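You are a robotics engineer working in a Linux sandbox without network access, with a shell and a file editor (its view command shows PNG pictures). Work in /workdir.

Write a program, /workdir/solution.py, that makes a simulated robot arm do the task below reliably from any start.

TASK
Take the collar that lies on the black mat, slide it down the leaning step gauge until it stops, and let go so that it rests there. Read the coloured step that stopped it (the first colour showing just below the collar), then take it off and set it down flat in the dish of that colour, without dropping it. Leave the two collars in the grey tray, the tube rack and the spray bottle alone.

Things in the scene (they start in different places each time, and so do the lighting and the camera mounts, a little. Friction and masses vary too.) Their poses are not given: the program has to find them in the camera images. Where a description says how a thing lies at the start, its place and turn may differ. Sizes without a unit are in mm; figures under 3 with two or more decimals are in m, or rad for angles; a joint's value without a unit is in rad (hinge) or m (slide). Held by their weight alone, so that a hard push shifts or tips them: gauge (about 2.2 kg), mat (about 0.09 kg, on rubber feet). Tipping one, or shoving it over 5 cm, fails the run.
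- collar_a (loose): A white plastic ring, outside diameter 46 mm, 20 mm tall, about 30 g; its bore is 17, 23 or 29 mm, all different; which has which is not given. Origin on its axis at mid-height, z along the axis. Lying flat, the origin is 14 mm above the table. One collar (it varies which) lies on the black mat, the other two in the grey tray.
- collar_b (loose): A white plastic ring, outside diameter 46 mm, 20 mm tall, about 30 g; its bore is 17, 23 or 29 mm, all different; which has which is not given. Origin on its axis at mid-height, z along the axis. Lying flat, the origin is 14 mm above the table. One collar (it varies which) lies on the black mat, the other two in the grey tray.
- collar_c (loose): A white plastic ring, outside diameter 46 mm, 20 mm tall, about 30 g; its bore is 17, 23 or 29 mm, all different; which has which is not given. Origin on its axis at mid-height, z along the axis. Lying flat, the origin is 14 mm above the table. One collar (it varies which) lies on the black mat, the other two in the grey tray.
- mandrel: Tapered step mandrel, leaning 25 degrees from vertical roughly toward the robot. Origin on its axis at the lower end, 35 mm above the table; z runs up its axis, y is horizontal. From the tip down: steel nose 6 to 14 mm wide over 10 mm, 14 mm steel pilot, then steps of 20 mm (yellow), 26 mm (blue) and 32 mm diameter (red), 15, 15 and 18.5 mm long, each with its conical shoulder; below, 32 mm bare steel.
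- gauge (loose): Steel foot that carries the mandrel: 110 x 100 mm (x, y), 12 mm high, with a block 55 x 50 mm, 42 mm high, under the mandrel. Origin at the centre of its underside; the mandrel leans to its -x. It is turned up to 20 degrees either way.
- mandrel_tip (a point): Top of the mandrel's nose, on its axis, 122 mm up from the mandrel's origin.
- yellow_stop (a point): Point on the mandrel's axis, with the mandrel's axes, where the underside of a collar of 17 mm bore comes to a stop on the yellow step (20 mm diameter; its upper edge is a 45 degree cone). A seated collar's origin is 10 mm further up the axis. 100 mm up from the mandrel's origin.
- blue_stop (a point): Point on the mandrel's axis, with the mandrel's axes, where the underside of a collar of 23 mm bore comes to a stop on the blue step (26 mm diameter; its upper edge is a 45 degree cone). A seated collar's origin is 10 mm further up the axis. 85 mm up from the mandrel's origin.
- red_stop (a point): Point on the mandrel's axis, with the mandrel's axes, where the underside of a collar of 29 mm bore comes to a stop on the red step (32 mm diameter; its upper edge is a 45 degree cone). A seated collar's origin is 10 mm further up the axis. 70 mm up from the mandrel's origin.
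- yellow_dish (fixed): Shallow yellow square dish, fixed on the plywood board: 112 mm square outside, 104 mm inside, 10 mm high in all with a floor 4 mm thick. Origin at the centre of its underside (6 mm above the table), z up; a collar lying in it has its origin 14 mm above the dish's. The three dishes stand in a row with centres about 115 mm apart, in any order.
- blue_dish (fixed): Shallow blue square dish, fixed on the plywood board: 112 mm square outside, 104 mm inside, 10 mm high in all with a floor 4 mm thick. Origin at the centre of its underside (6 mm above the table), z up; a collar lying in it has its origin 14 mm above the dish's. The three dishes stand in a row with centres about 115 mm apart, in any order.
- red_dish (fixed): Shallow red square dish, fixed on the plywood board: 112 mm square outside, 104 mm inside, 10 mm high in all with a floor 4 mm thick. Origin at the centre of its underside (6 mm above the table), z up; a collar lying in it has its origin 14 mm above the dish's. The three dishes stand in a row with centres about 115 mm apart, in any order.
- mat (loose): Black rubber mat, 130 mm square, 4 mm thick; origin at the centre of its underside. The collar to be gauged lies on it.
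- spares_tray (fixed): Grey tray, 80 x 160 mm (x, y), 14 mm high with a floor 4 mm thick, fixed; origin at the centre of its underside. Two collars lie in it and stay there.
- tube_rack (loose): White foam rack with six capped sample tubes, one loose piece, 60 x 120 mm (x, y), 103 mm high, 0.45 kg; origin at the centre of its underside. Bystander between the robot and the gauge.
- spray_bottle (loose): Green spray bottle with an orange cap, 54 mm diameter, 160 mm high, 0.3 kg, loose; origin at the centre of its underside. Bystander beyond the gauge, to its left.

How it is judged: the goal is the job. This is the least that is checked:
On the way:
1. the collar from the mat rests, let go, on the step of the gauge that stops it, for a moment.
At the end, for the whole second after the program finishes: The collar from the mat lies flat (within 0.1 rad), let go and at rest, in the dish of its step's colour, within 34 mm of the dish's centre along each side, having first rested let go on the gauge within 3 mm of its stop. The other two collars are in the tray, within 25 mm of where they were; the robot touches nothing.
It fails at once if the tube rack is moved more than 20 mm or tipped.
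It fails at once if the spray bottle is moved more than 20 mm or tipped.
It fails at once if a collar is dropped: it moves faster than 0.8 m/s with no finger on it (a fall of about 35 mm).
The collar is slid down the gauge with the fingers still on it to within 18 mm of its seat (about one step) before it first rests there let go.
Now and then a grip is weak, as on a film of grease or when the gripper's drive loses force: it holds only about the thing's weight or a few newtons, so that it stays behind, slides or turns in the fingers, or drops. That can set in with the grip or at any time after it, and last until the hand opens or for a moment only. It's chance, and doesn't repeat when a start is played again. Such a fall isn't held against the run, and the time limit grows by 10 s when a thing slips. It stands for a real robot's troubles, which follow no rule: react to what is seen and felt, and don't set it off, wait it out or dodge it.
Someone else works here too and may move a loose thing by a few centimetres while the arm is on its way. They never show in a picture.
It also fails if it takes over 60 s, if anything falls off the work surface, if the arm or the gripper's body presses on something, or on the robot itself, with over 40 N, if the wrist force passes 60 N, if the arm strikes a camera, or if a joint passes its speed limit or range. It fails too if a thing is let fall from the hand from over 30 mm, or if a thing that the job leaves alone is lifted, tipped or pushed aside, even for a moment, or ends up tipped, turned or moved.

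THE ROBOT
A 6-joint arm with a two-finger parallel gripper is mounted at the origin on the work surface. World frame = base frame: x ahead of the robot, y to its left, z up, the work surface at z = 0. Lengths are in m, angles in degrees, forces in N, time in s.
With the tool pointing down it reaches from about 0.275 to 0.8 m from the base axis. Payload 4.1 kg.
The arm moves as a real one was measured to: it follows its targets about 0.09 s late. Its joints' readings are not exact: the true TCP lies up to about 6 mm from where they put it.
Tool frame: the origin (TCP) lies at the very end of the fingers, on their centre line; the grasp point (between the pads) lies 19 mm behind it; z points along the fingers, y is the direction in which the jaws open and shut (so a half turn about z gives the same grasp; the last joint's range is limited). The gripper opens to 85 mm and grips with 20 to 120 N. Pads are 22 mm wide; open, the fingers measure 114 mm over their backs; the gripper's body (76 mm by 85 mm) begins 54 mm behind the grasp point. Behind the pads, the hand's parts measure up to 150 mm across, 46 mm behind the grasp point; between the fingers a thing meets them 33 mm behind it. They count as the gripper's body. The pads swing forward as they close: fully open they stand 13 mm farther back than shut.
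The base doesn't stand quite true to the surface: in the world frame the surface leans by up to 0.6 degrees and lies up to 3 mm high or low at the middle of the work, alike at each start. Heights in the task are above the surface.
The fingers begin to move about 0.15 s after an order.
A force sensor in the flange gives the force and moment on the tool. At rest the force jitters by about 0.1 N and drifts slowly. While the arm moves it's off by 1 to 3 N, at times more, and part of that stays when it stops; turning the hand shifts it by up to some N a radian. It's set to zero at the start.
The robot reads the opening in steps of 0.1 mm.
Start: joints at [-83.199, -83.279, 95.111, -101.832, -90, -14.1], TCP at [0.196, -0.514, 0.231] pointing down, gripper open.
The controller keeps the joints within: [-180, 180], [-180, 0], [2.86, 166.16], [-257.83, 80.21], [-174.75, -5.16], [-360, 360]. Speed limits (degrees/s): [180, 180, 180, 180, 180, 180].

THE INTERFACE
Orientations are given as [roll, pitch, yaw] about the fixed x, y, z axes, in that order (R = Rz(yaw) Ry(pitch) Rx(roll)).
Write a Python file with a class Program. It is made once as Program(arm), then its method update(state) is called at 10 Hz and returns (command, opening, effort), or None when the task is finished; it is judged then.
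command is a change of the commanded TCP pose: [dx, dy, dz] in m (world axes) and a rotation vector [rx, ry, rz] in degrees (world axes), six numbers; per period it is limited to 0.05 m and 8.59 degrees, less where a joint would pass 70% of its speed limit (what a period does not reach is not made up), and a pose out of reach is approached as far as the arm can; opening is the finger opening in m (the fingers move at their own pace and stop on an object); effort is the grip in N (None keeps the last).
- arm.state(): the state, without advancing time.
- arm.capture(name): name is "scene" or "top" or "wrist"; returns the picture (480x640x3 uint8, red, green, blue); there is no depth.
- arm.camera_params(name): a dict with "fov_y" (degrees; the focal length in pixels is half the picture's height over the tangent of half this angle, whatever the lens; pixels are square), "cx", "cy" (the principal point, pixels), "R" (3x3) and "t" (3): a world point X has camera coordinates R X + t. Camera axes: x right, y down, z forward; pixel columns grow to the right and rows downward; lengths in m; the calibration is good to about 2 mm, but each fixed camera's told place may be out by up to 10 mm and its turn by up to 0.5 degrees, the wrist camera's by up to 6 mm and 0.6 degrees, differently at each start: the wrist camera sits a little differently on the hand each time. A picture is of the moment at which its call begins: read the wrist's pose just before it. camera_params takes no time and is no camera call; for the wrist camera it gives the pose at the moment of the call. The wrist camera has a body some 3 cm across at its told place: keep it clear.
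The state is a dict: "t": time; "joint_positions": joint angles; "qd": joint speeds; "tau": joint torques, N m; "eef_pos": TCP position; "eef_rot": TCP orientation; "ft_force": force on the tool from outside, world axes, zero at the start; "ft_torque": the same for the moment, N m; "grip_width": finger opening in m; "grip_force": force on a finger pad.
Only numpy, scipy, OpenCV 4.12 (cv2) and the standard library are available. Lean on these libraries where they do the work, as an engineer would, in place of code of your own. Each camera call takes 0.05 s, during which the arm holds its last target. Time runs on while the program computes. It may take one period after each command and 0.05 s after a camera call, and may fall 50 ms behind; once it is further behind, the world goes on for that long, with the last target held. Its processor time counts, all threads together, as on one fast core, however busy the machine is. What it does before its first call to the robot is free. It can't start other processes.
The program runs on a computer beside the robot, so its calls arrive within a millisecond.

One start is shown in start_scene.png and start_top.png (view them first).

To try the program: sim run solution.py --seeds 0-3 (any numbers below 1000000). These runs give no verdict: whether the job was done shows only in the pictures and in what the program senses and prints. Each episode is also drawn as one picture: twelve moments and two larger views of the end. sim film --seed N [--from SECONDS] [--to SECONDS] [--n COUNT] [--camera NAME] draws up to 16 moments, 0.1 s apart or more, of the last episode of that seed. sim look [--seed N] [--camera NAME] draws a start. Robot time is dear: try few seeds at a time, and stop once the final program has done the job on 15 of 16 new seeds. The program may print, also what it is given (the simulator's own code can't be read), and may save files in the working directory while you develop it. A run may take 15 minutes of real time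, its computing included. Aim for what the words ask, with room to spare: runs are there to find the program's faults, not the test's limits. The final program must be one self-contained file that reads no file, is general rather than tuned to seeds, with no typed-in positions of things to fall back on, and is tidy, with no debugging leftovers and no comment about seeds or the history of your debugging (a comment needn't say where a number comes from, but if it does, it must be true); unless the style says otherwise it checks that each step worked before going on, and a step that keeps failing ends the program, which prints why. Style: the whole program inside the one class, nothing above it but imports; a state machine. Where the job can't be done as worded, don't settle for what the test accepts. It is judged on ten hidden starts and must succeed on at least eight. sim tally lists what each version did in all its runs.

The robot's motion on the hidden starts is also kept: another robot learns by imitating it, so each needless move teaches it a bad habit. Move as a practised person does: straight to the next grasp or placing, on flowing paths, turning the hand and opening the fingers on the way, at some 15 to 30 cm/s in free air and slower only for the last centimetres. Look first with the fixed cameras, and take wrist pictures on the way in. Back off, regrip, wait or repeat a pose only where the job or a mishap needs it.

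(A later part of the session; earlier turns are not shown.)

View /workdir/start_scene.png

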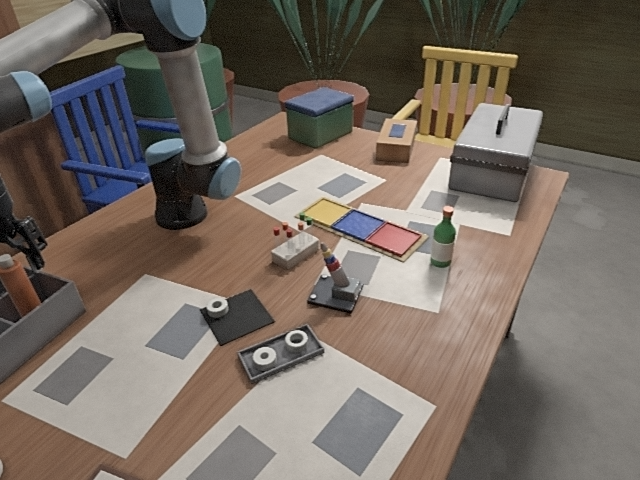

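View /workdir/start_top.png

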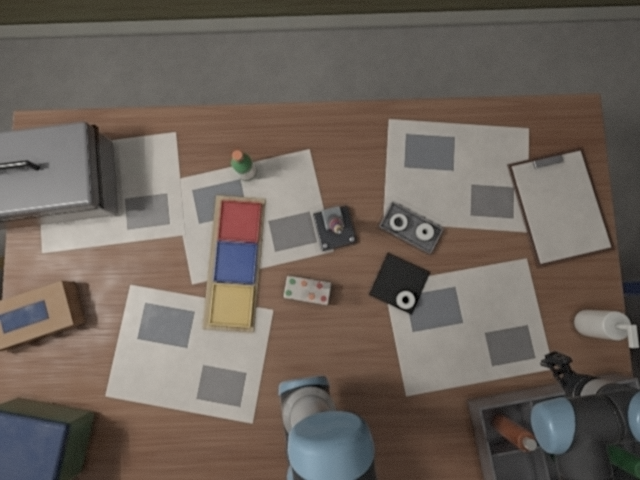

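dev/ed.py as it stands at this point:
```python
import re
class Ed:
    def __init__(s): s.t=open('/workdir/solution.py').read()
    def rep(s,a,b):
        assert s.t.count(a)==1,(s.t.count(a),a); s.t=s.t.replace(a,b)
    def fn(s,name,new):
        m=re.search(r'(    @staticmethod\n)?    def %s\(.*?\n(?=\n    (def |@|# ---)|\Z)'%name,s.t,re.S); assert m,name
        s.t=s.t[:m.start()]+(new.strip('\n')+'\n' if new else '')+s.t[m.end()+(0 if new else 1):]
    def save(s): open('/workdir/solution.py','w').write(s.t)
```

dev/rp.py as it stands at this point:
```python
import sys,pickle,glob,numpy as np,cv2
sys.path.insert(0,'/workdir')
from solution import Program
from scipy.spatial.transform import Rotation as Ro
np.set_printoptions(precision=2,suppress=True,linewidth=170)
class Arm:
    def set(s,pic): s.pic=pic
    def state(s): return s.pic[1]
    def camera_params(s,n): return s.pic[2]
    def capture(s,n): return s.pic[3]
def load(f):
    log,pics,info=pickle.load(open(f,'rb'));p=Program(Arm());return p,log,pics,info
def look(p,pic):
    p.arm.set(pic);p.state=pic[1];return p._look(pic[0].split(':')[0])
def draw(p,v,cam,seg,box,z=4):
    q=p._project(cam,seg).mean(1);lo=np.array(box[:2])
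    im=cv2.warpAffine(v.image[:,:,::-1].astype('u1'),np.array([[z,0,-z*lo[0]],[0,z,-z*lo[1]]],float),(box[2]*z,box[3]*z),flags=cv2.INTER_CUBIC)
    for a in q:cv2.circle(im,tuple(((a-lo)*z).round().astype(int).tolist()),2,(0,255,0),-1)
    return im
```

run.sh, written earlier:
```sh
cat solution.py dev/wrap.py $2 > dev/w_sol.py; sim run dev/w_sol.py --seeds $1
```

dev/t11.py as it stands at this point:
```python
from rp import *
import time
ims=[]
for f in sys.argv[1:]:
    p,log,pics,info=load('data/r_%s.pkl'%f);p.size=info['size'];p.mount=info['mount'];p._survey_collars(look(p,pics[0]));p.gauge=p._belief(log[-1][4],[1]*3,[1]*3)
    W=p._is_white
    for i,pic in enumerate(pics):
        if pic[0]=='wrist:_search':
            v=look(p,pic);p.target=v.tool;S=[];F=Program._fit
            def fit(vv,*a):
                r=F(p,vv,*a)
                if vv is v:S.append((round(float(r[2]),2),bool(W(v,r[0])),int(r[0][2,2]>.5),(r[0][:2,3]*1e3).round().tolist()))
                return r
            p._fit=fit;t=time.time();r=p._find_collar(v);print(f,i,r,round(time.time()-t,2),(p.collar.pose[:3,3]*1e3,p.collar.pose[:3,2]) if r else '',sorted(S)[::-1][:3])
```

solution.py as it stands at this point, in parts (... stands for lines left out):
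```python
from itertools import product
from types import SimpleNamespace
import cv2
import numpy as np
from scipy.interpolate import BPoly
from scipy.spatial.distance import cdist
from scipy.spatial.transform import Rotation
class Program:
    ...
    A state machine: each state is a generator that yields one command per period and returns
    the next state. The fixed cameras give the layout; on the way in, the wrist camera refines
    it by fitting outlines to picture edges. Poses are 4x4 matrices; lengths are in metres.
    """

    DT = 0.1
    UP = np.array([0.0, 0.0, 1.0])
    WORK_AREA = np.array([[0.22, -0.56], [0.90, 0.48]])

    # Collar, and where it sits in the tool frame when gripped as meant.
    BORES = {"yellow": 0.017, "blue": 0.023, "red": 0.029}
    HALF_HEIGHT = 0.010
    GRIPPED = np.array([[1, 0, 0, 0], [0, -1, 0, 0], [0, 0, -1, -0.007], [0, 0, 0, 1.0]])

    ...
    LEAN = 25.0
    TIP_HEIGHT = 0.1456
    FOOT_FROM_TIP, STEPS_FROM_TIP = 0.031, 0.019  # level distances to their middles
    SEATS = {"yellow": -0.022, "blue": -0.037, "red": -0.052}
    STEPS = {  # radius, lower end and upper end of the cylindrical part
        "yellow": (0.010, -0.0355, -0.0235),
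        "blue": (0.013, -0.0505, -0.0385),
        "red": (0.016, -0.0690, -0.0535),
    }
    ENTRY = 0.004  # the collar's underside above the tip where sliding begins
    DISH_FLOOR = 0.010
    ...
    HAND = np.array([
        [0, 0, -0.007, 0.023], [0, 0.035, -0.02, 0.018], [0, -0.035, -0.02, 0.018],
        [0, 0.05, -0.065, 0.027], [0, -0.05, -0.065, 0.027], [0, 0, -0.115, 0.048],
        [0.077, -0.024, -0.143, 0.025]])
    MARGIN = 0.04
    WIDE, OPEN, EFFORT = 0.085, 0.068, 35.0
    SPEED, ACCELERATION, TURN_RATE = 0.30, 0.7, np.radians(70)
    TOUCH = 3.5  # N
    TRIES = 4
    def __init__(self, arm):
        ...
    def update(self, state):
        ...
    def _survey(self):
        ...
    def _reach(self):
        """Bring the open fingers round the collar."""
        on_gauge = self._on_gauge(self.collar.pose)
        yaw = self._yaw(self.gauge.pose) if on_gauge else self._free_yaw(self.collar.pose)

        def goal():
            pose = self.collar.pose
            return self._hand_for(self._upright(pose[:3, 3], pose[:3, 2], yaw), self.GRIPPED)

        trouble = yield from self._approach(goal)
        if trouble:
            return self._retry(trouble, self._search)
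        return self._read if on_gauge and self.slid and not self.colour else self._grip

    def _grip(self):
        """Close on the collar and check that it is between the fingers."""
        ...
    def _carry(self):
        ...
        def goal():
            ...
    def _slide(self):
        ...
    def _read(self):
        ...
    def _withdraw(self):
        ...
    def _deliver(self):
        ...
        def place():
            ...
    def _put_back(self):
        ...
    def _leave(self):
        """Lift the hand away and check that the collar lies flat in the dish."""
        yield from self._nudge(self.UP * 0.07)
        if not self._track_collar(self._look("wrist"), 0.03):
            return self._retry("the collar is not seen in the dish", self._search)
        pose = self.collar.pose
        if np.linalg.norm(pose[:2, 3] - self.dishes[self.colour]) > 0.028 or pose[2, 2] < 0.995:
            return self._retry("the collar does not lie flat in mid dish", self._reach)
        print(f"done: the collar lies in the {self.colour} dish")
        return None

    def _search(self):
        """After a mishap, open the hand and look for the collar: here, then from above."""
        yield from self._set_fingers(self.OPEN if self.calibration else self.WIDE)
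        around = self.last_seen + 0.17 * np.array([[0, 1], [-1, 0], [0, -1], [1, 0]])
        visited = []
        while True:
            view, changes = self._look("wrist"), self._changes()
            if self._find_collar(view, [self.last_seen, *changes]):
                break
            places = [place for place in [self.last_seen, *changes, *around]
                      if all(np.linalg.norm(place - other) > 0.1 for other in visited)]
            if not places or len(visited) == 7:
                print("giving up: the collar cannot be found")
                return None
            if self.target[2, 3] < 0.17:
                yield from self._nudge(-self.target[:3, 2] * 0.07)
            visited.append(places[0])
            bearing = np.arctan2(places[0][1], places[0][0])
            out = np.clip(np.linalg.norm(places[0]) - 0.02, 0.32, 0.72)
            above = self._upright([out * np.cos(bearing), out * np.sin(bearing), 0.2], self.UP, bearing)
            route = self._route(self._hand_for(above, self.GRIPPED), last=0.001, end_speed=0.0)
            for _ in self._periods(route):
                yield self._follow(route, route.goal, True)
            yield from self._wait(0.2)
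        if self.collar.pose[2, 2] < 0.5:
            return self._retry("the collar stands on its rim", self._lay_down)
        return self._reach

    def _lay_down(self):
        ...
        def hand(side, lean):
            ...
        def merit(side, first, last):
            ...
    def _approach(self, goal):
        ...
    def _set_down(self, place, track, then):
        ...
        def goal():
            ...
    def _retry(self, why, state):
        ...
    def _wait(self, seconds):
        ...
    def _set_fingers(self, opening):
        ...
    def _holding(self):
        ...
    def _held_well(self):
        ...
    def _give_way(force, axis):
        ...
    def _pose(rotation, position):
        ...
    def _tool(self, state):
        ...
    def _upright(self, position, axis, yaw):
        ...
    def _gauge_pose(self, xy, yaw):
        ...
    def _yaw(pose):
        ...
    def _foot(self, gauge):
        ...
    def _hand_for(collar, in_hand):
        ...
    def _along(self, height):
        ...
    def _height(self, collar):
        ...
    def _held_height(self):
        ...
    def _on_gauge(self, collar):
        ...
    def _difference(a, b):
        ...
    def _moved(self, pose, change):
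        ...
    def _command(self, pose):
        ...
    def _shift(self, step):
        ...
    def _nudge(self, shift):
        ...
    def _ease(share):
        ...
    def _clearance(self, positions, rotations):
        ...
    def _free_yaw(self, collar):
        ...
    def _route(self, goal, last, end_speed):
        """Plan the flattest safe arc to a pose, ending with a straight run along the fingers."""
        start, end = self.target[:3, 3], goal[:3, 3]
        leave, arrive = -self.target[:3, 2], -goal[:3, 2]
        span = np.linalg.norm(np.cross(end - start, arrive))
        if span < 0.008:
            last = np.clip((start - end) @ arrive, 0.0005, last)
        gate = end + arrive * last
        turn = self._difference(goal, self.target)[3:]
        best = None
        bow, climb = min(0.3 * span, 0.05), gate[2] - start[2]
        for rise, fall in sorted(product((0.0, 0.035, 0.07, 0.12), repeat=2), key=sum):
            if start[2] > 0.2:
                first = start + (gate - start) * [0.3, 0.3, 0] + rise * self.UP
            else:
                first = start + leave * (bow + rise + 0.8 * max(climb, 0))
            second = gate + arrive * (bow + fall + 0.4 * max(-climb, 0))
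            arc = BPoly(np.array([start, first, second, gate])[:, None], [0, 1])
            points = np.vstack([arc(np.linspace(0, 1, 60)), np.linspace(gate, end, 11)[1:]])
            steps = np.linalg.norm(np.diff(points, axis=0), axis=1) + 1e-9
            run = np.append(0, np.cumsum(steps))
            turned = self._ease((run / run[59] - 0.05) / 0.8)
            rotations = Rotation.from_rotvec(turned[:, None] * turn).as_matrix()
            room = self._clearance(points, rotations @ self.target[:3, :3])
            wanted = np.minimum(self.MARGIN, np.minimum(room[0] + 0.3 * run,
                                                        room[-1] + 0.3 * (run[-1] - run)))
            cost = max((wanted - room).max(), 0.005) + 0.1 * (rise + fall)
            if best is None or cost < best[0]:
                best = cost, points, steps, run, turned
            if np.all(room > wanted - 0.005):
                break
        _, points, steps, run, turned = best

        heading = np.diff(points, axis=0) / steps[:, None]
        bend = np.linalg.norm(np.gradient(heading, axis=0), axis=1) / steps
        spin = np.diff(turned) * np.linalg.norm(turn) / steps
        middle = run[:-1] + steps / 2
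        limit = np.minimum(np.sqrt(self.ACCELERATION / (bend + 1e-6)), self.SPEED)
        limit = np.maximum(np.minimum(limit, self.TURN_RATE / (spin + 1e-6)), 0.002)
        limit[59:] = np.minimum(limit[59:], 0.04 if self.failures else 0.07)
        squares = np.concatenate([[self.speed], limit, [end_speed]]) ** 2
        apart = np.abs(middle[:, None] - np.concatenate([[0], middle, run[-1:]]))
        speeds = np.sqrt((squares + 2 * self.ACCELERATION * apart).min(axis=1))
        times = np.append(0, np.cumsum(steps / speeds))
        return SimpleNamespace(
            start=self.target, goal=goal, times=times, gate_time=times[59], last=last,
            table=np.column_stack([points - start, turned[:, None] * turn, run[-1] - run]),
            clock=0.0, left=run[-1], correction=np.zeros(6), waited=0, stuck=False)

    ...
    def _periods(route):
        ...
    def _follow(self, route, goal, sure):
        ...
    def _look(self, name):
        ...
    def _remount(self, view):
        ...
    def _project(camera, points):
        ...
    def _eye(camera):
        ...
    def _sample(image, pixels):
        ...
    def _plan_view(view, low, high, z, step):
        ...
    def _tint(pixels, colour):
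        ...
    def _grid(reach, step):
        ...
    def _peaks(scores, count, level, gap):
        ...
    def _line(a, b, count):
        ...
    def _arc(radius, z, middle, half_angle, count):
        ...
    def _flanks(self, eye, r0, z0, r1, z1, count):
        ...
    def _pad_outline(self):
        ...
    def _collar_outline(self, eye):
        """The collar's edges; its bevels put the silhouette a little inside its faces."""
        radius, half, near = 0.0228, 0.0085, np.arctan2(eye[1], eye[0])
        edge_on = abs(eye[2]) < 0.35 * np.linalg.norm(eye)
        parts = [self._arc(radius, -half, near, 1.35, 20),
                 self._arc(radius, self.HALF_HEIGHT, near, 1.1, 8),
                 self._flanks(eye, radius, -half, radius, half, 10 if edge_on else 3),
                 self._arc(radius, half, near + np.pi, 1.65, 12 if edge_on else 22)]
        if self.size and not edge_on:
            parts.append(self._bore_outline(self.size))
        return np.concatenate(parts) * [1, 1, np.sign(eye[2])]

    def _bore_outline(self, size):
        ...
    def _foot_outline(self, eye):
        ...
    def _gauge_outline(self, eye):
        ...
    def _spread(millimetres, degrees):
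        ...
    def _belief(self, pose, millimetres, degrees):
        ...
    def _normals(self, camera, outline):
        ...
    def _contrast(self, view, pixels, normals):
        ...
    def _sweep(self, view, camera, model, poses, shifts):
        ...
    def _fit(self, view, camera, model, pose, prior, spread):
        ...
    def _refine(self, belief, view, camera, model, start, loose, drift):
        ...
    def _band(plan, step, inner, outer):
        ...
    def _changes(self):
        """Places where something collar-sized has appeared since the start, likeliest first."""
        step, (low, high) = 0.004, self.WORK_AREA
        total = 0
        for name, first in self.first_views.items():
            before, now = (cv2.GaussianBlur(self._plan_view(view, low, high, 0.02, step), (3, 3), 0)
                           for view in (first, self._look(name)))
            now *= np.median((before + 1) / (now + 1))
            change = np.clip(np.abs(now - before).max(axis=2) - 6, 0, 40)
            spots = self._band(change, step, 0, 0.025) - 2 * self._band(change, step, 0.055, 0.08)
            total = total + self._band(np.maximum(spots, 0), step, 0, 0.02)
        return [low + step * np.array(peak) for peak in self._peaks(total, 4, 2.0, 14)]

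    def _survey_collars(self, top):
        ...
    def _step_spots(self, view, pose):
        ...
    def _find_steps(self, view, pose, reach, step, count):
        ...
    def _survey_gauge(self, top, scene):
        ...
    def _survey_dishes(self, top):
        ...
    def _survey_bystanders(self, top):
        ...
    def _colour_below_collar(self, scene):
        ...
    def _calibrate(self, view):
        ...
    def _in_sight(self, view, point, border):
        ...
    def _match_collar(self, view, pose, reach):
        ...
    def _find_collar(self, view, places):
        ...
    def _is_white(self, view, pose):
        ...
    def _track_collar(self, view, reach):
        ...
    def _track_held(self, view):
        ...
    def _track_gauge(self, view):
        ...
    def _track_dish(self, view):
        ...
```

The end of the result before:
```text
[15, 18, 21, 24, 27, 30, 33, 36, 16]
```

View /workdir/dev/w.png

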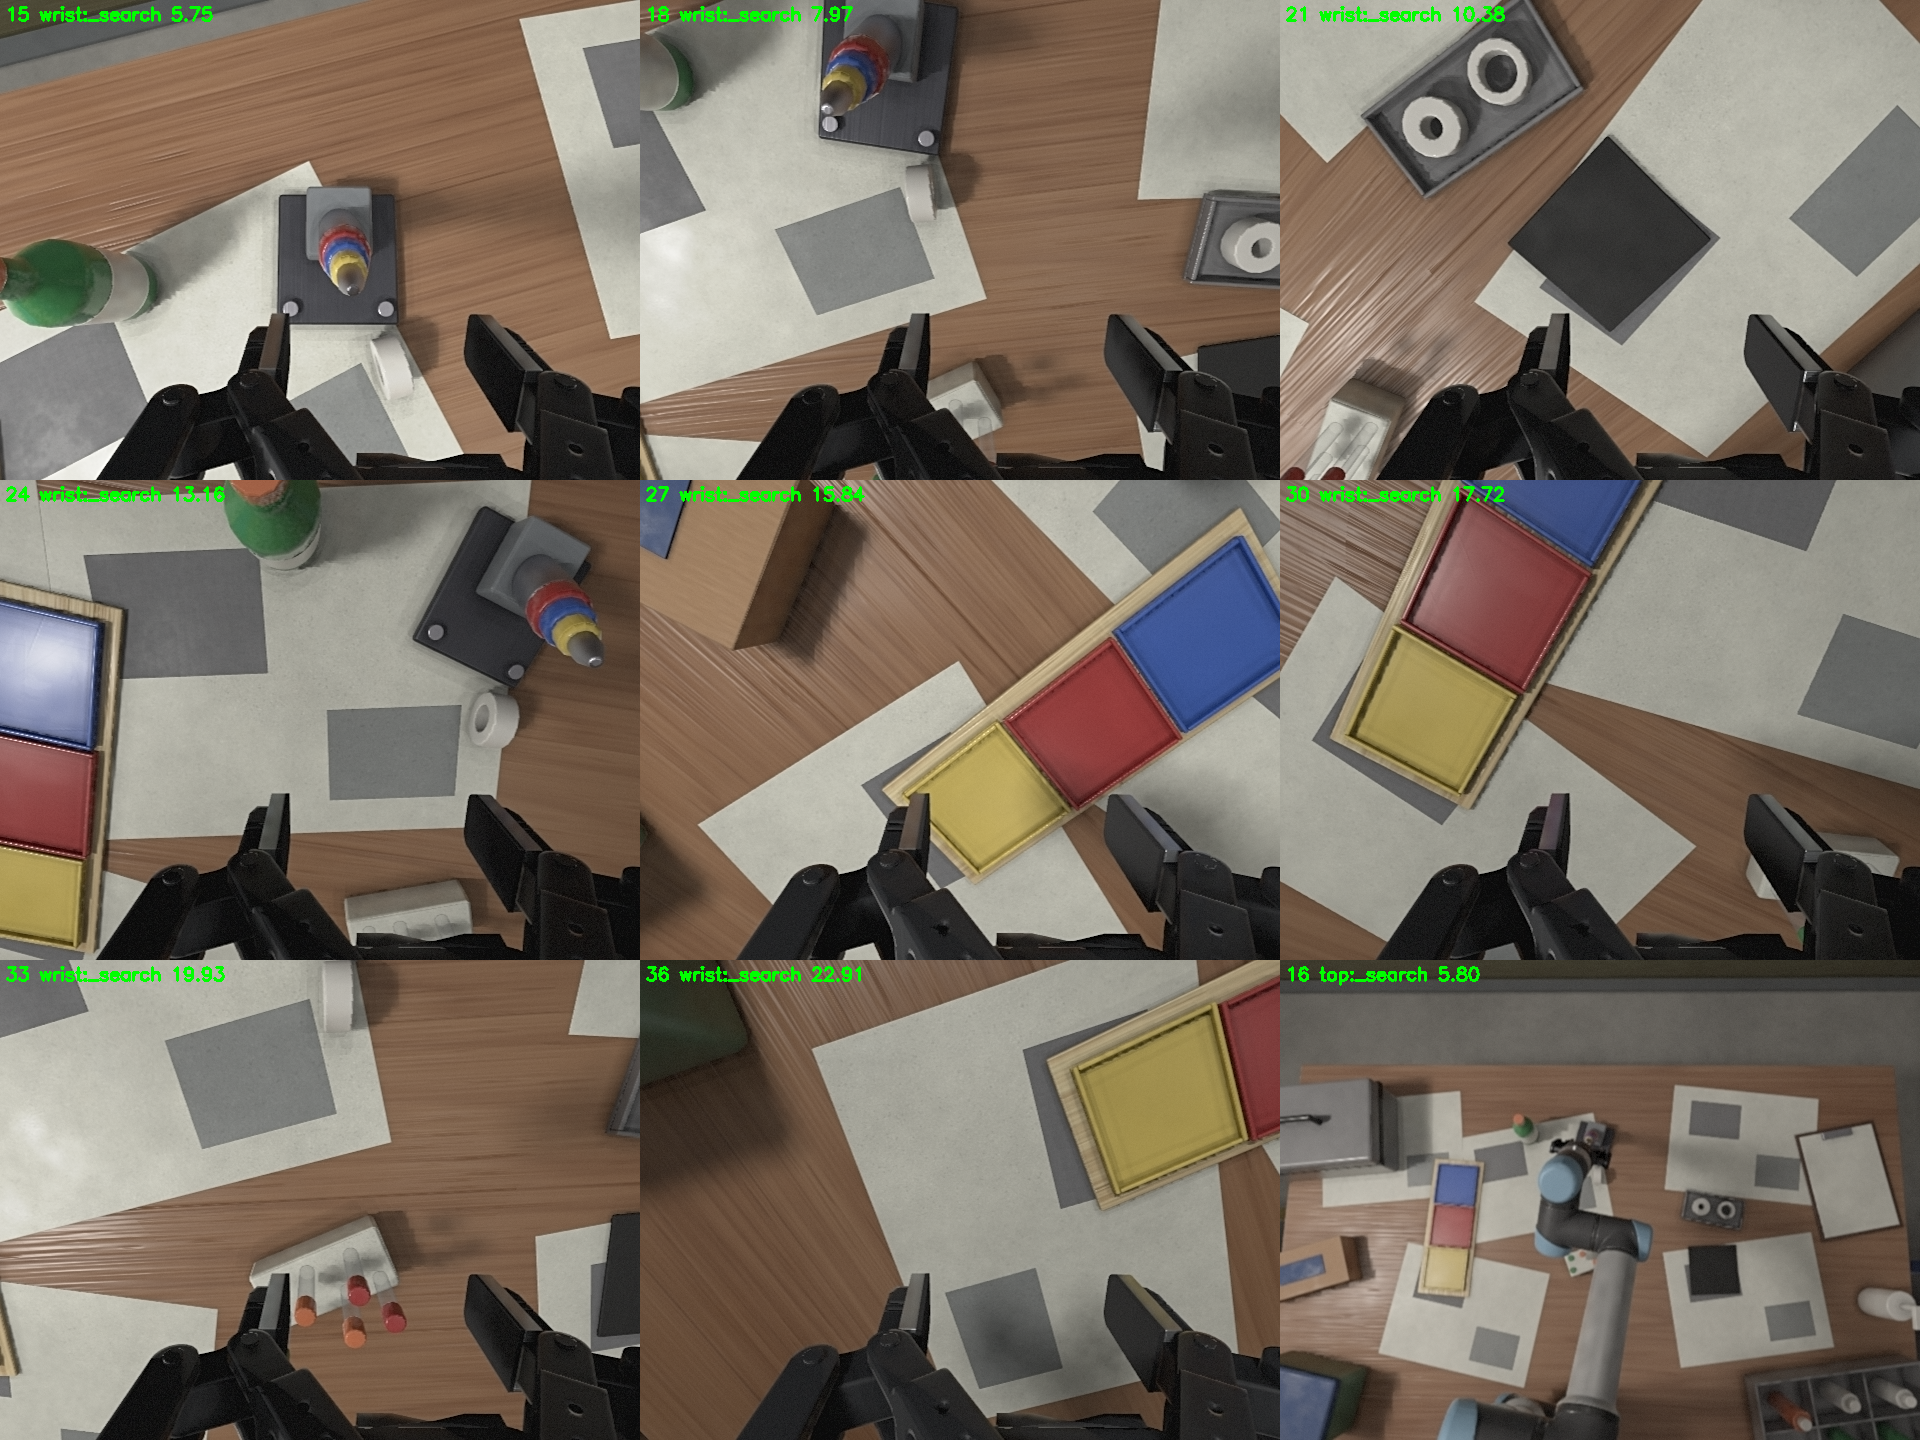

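```bash
cd /workdir; python3 - <<'E'
import sys;sys.path.insert(0,'dev')
from ed import Ed
e=Ed()
e.fn('_free_yaw','''
    def _rims(self):
        """Points along the edges of the dishes, the tray and the gauge's foot."""
        row = self.dishes["red"] - self.dishes["blue"]
        foot = self._foot(self.gauge.pose)
        boxes = [(centre, row, (0.054, 0.054)) for centre in self.dishes.values()]
        boxes += [(self.spares.mean(axis=0), self.spares[1] - self.spares[0], (0.08, 0.04)),
                  (foot, foot - self.gauge.pose[:2, 3], (0.055, 0.05))]
        corners = np.array([[1, 1], [-1, 1], [-1, -1], [1, -1]])
        square = np.linspace(corners, np.roll(corners, 1, axis=0), 16).reshape(-1, 2)
        return np.vstack([centre + square * half @ [[x, y], [-y, x]] / np.hypot(x, y)
                          for centre, (x, y), half in boxes])

    def _free_yaw(self, collar, rims=None):
        """The hand's heading at a collar: little wrist turn, but room and level jaws."""
        here, there = self.target[:3, 3], collar[:3, 3]
        bearing = np.arctan2(there[1], there[0])
        heading = np.arctan2(self.target[1, 0], self.target[0, 0])
        easiest = heading + bearing - np.arctan2(here[1], here[0])
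        yaws = bearing + np.radians(np.arange(-100, 101, 5))
        hands = np.array([self._hand_for(self._upright(there, collar[:3, 2], yaw), self.GRIPPED)
                          for yaw in yaws])
        room = np.minimum(self._clearance(hands[:, :3, 3], hands[:, :3, :3]), self.MARGIN)
        slant = np.maximum(np.abs(hands[:, 2, 1]) - 0.05, 0)
        cost = np.abs(yaws - easiest) - 60 * room + 15 * slant
        if rims is not None:
            pads = [there[:2] + side * hands[:, :2, 1] for side in (-0.04, -0.03, 0.03, 0.04)]
            cost -= 150 * np.minimum(np.min([cdist(pad, rims) for pad in pads], axis=(0, 2)), 0.025)
        return yaws[np.argmin(cost)]
''')
e.rep('''        on_gauge = self._on_gauge(self.collar.pose)
        yaw = self._yaw(self.gauge.pose) if on_gauge else self._free_yaw(self.collar.pose)

        def goal():
            pose = self.collar.pose
            return self._hand_for(self._upright(pose[:3, 3], pose[:3, 2], yaw), self.GRIPPED)
''','''        pose = self.collar.pose
        on_gauge = self._on_gauge(pose)
        yaw = self._yaw(self.gauge.pose) if on_gauge else self._free_yaw(pose, self._rims())
        in_dish = cdist([pose[:2, 3]], list(self.dishes.values())).min() < 0.06
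        over_rim = self.UP * (0.003 if in_dish else 0.0)

        def goal():
            centre, axis = self.collar.pose[:3, 3], self.collar.pose[:3, 2]
            return self._hand_for(self._upright(centre + over_rim, axis, yaw), self.GRIPPED)
''')
e.rep("0.04 if self.failures else 0.07","0.035 if self.failures else 0.07")
e.rep("[self.last_seen, *changes]):","[*near, *changes]):")
e.rep('''        visited = []
''','''        near = self.last_seen + self._grid([0.08, 0.08, 0], 0.075)[:, :2]
        visited = []
''')
e.rep('''        return [low + step * np.array(peak) for peak in self._peaks(total, 4, 2.0, 14)]''','''        places = [low + step * np.array(peak) for peak in self._peaks(total, 4, 2.0, 14)]
        return [place for place in places
                if self.pick_place is None or np.linalg.norm(place - self.pick_place[:2]) > 0.03]''')
e.rep("[0.90, 0.48]","[0.90, 0.50]")
e.save()
E
cat > dev/t11.py <<'E'
from rp import *
import time
for f in sys.argv[1:]:
    p,log,pics,info=load('data/r_%s.pkl'%f);p.size=info['size'];p.mount=info['mount'];p._survey_collars(look(p,pics[0]));p.gauge=p._belief(log[-1][4],[1]*3,[1]*3)
    W=p._is_white;p.last_seen=np.array([.61,-.07])
    for i,pic in enumerate(pics):
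        if pic[0]=='wrist:_search':
            v=look(p,pic);p.target=v.tool;S=[];F=Program._fit
            def fit(vv,*a):
                r=F(p,vv,*a)
                S.append((round(float(r[2]),2),bool(W(v,r[0])),int(r[0][2,2]>.5),(r[0][:2,3]*1e3).round().tolist()))
                return r
            p._fit=fit;t=time.time();r=p._find_collar(v,p.last_seen+p._grid([.08,.08,0],.075)[:,:2]);print(f,i,r,round(time.time()-t,2),(p.collar.pose[:3,3]*1e3,p.collar.pose[:3,2]) if r else '',sorted(S)[::-1][:3])
E
python3 dev/t11.py 0226_5659
```

```text
0226_5659 15 True 0.97 (array([620.96, -16.3 ,  31.73]), array([0.06, 1.  , 0.01])) [(0.72, True, 0, [621.0, -16.0]), (0.72, True, 0, [621.0, -17.0]), (0.72, True, 0, [620.0, -17.0])]
0226_5659 18 True 0.96 (array([620.52, -15.73,  18.2 ]), array([0.  , 1.  , 0.03])) [(0.78, True, 0, [621.0, -16.0]), (0.77, True, 0, [621.0, -16.0]), (0.73, True, 0, [621.0, -16.0])]
0226_5659 21 False 0.3  [(0.32, True, 1, [431.0, -414.0]), (0.3, True, 1, [431.0, -414.0]), (0.28, False, 1, [351.0, -246.0])]
0226_5659 24 True 0.74 (array([622.23, -18.85,  20.86]), array([0.01, 1.  , 0.  ])) [(0.89, True, 0, [623.0, -18.0]), (0.89, True, 0, [622.0, -19.0]), (0.89, True, 0, [622.0, -19.0])]
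0226_5659 27 False 0.15  [(0.29, True, 1, [481.0, 290.0]), (0.28, True, 1, [481.0, 290.0]), (0.28, True, 1, [480.0, 245.0])]
0226_5659 30 False 0.25  [(0.33, True, 0, [512.0, 23.0]), (0.33, True, 0, [511.0, 24.0]), (0.33, True, 0, [510.0, 28.0])]
0226_5659 33 True 0.7 (array([615.61, -15.35,  34.02]), array([0.  , 1.  , 0.01])) [(0.85, True, 0, [616.0, -15.0]), (0.83, True, 0, [616.0, -16.0]), (0.55, True, 0, [619.0, -21.0])]
0226_5659 36 False 0.15  [(0.17, True, 1, [234.0, 172.0]), (0.17, True, 1, [234.0, 171.0]), (0.17, True, 1, [190.0, 279.0])]
```

```bash
cd /workdir; python3 - <<'E'
import sys;sys.path.insert(0,'dev')
from ed import Ed
e=Ed()
e.rep('''        radius, half, near = 0.0228, 0.0085, np.arctan2(eye[1], eye[0])
        edge_on = abs(eye[2]) < 0.35 * np.linalg.norm(eye)
''','''        edge_on = abs(eye[2]) < 0.35 * np.linalg.norm(eye)
        radius, half, near = 0.0228, 0.0097 if edge_on else 0.0085, np.arctan2(eye[1], eye[0])
''')
e.save()
E
python3 dev/t11.py 0226_5659 | cut -c1-100; sh dev/run.sh 23 dev/h_drop.py;  sh dev/run.sh 29-33 dev/h_drop.py
```

```text
0226_5659 15 True 0.93 (array([620.12, -15.77,  25.98]), array([0.08, 1.  , 0.04])) [(0.7, True, 0, 
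0226_5659 18 True 0.89 (array([620.28, -16.76,  16.04]), array([ 0.01, -1.  ,  0.01])) [(0.73, True,
0226_5659 21 False 0.29  [(0.32, True, 1, [431.0, -414.0]), (0.3, True, 1, [431.0, -414.0]), (0.28, 
0226_5659 24 True 0.69 (array([622.23, -18.85,  20.86]), array([0.01, 1.  , 0.  ])) [(0.89, True, 0,
0226_5659 27 False 0.14  [(0.29, True, 1, [481.0, 290.0]), (0.28, True, 1, [481.0, 290.0]), (0.28, T
0226_5659 30 False 0.27  [(0.34, True, 0, [512.0, 25.0]), (0.33, True, 0, [512.0, 24.0]), (0.3, True
0226_5659 33 True 0.74 (array([618.21, -16.06,  23.72]), array([-0.  , -1.  ,  0.03])) [(0.75, True,
0226_5659 36 False 0.17  [(0.17, True, 1, [234.0, 172.0]), (0.17, True, 1, [234.0, 171.0]), (0.17, T
seed 23: ran (33.31 s, 3.96 s of it while the program computed)
  peaks (forces smoothed over 0.04 s; joint_speed as a share of its limit): {'wrist_N': 10.2, 'joint_speed': 0.39}; upsets: ['gauge was moved 27 mm at 4.3 s']
  printed:
    let go ['_carry', 16, 16] 4.65 [593.4 -90.4 186.8]
    let go ['_carry', 16, 17] 4.75 [611.3 -66.9 186.8]
    5.2 s: the collar left the fingers
    5.8 s: the collar stands on its rim
    colour below the collar: blue; by height: blue; by bore: blue
    done: the collar lies in the blue dish
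    key 0226_5659 max cpu 2.672 0.00_reach 2.30_grip 2.80_carry 5.15_search 5.75_lay_down 12.13_search 18.32_reach 20.96_grip 21.46_carry 23.91_slide 25.41_read 26.51_grip 27.01_withdraw 27.71_deliver 31.36_leave 31.96end
seed 23 drawn, picture: /workdir/pics/film_74_23.png
1 run
seed 29: ran (18.97 s, 0.23 s of it while the program computed)
  peaks (forces smoothed over 0.04 s; joint_speed as a share of its limit): {'wrist_N': 19.6, 'joint_speed': 0.43}
  printed:
    colour below the collar: blue; by height: blue; by bore: blue
    let go ['_deliver', 6, 6] 10.05 [505.4  45.8 178. ]
    let go ['_deliver', 6, 7] 10.15 [487.6  66.7 174.5]
    10.6 s: the collar left the fingers
    done: the collar lies in the blue dish
    key 0235_5712 max cpu 0.266 0.00_reach 2.30_grip 2.80_carry 5.75_slide 6.95_read 8.15_grip 8.65_withdraw 9.35_deliver 10.60_search 11.20_reach 13.82_grip 14.32_deliver 17.02_leave 17.62end
seed 30: ran (27.32 s, 2.62 s of it while the program computed)
  peaks (forces smoothed over 0.04 s; joint_speed as a share of its limit): {'wrist_N': 15.58, 'joint_speed': 0.4}
  printed:
    let go ['_carry', 14, 14] 4.95 [565.9 -87.8 177.8]
    let go ['_carry', 14, 15] 5.05 [576.3 -85.8 173.2]
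    5.5 s: the collar left the fingers
    colour below the collar: blue; by height: blue; by bore: blue
    done: the collar lies in the blue dish
    key 0189_5391 max cpu 1.145 0.00_reach 2.80_grip 3.30_carry 5.45_search 11.81_reach 14.12_grip 14.62_carry 17.07_slide 19.07_read 20.23_reach 20.52_grip 21.02_withdraw 21.73_deliver 25.38_leave 25.98end
seed 31: ran (19.9 s)
  peaks (forces smoothed over 0.04 s; joint_speed as a share of its limit): {'wrist_N': 17.64, 'joint_speed': 0.23}; upsets: ['gauge was moved 18 mm at 4.5 s']
  printed:
    let go ['_carry', 14, 14] 4.9 [582.   -9.4 180.9]
    let go ['_carry', 14, 15] 5.05 [594.1   4.2 173.2]
    5.5 s: the collar left the fingers
    colour below the collar: red; by height: red; by bore: red
    done: the collar lies in the red dish
    key 0017_5883 max cpu 0.047 0.00_reach 2.80_grip 3.30_carry 5.40_slide 5.50_search 6.10_reach 7.55_grip 8.05_withdraw 9.25_carry 10.20_slide 11.90_read 13.10_grip 13.60_withdraw 14.50_deliver 17.95_leave 18.55end
seed 32: ran (19.27 s, 0.17 s of it while the program computed)
  peaks (forces smoothed over 0.04 s; joint_speed as a share of its limit): {'wrist_N': 31.2, 'joint_speed': 0.3}
  printed:
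    let go ['_carry', 9, 9] 4.1 [ 478.  -203.9  143.8]
    let go ['_carry', 9, 10] 4.2 [ 482.7 -178.3  153.3]
    4.7 s: the collar left the fingers
    colour below the collar: yellow; by height: yellow; by bore: yellow
    done: the collar lies in the yellow dish
    key 0001_5558 max cpu 0.223 0.00_reach 2.55_grip 3.05_carry 4.65_search 5.25_reach 7.67_grip 8.17_carry 10.67_slide 11.67_read 12.77_grip 13.27_withdraw 13.77_deliver 17.32_leave 17.92end
seed 33: ran (19.9 s, 0.2 s of it while the program computed)
  peaks (forces smoothed over 0.04 s; joint_speed as a share of its limit): {'wrist_N': 11.07, 'joint_speed': 0.35}; upsets: ['gauge was moved 18 mm at 4.5 s']
  printed:
    let go ['_carry', 12, 12] 4.35 [ 483.3 -112.7  181.2]
    let go ['_carry', 12, 13] 4.45 [494.7 -84.3 182.6]
    5.0 s: the collar left the fingers
    colour below the collar: red; by height: blue; by bore: blue
    done: the collar lies in the blue dish
    key 0345_5404 max cpu 0.217 0.00_reach 2.45_grip 2.95_carry 4.95_search 5.55_reach 8.15_grip 8.65_carry 10.65_slide 12.25_read 13.45_grip 13.95_withdraw 14.65_deliver 17.95_leave 18.55end
seed 29 drawn, picture: /workdir/pics/film_79_29.png
seed 30 drawn, picture: /workdir/pics/film_79_30.png
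seed 31 drawn, picture: /workdir/pics/film_79_31.png
seed 32 drawn, picture: /workdir/pics/film_79_32.png
seed 33 drawn, picture: /workdir/pics/film_79_33.png
5 run
```

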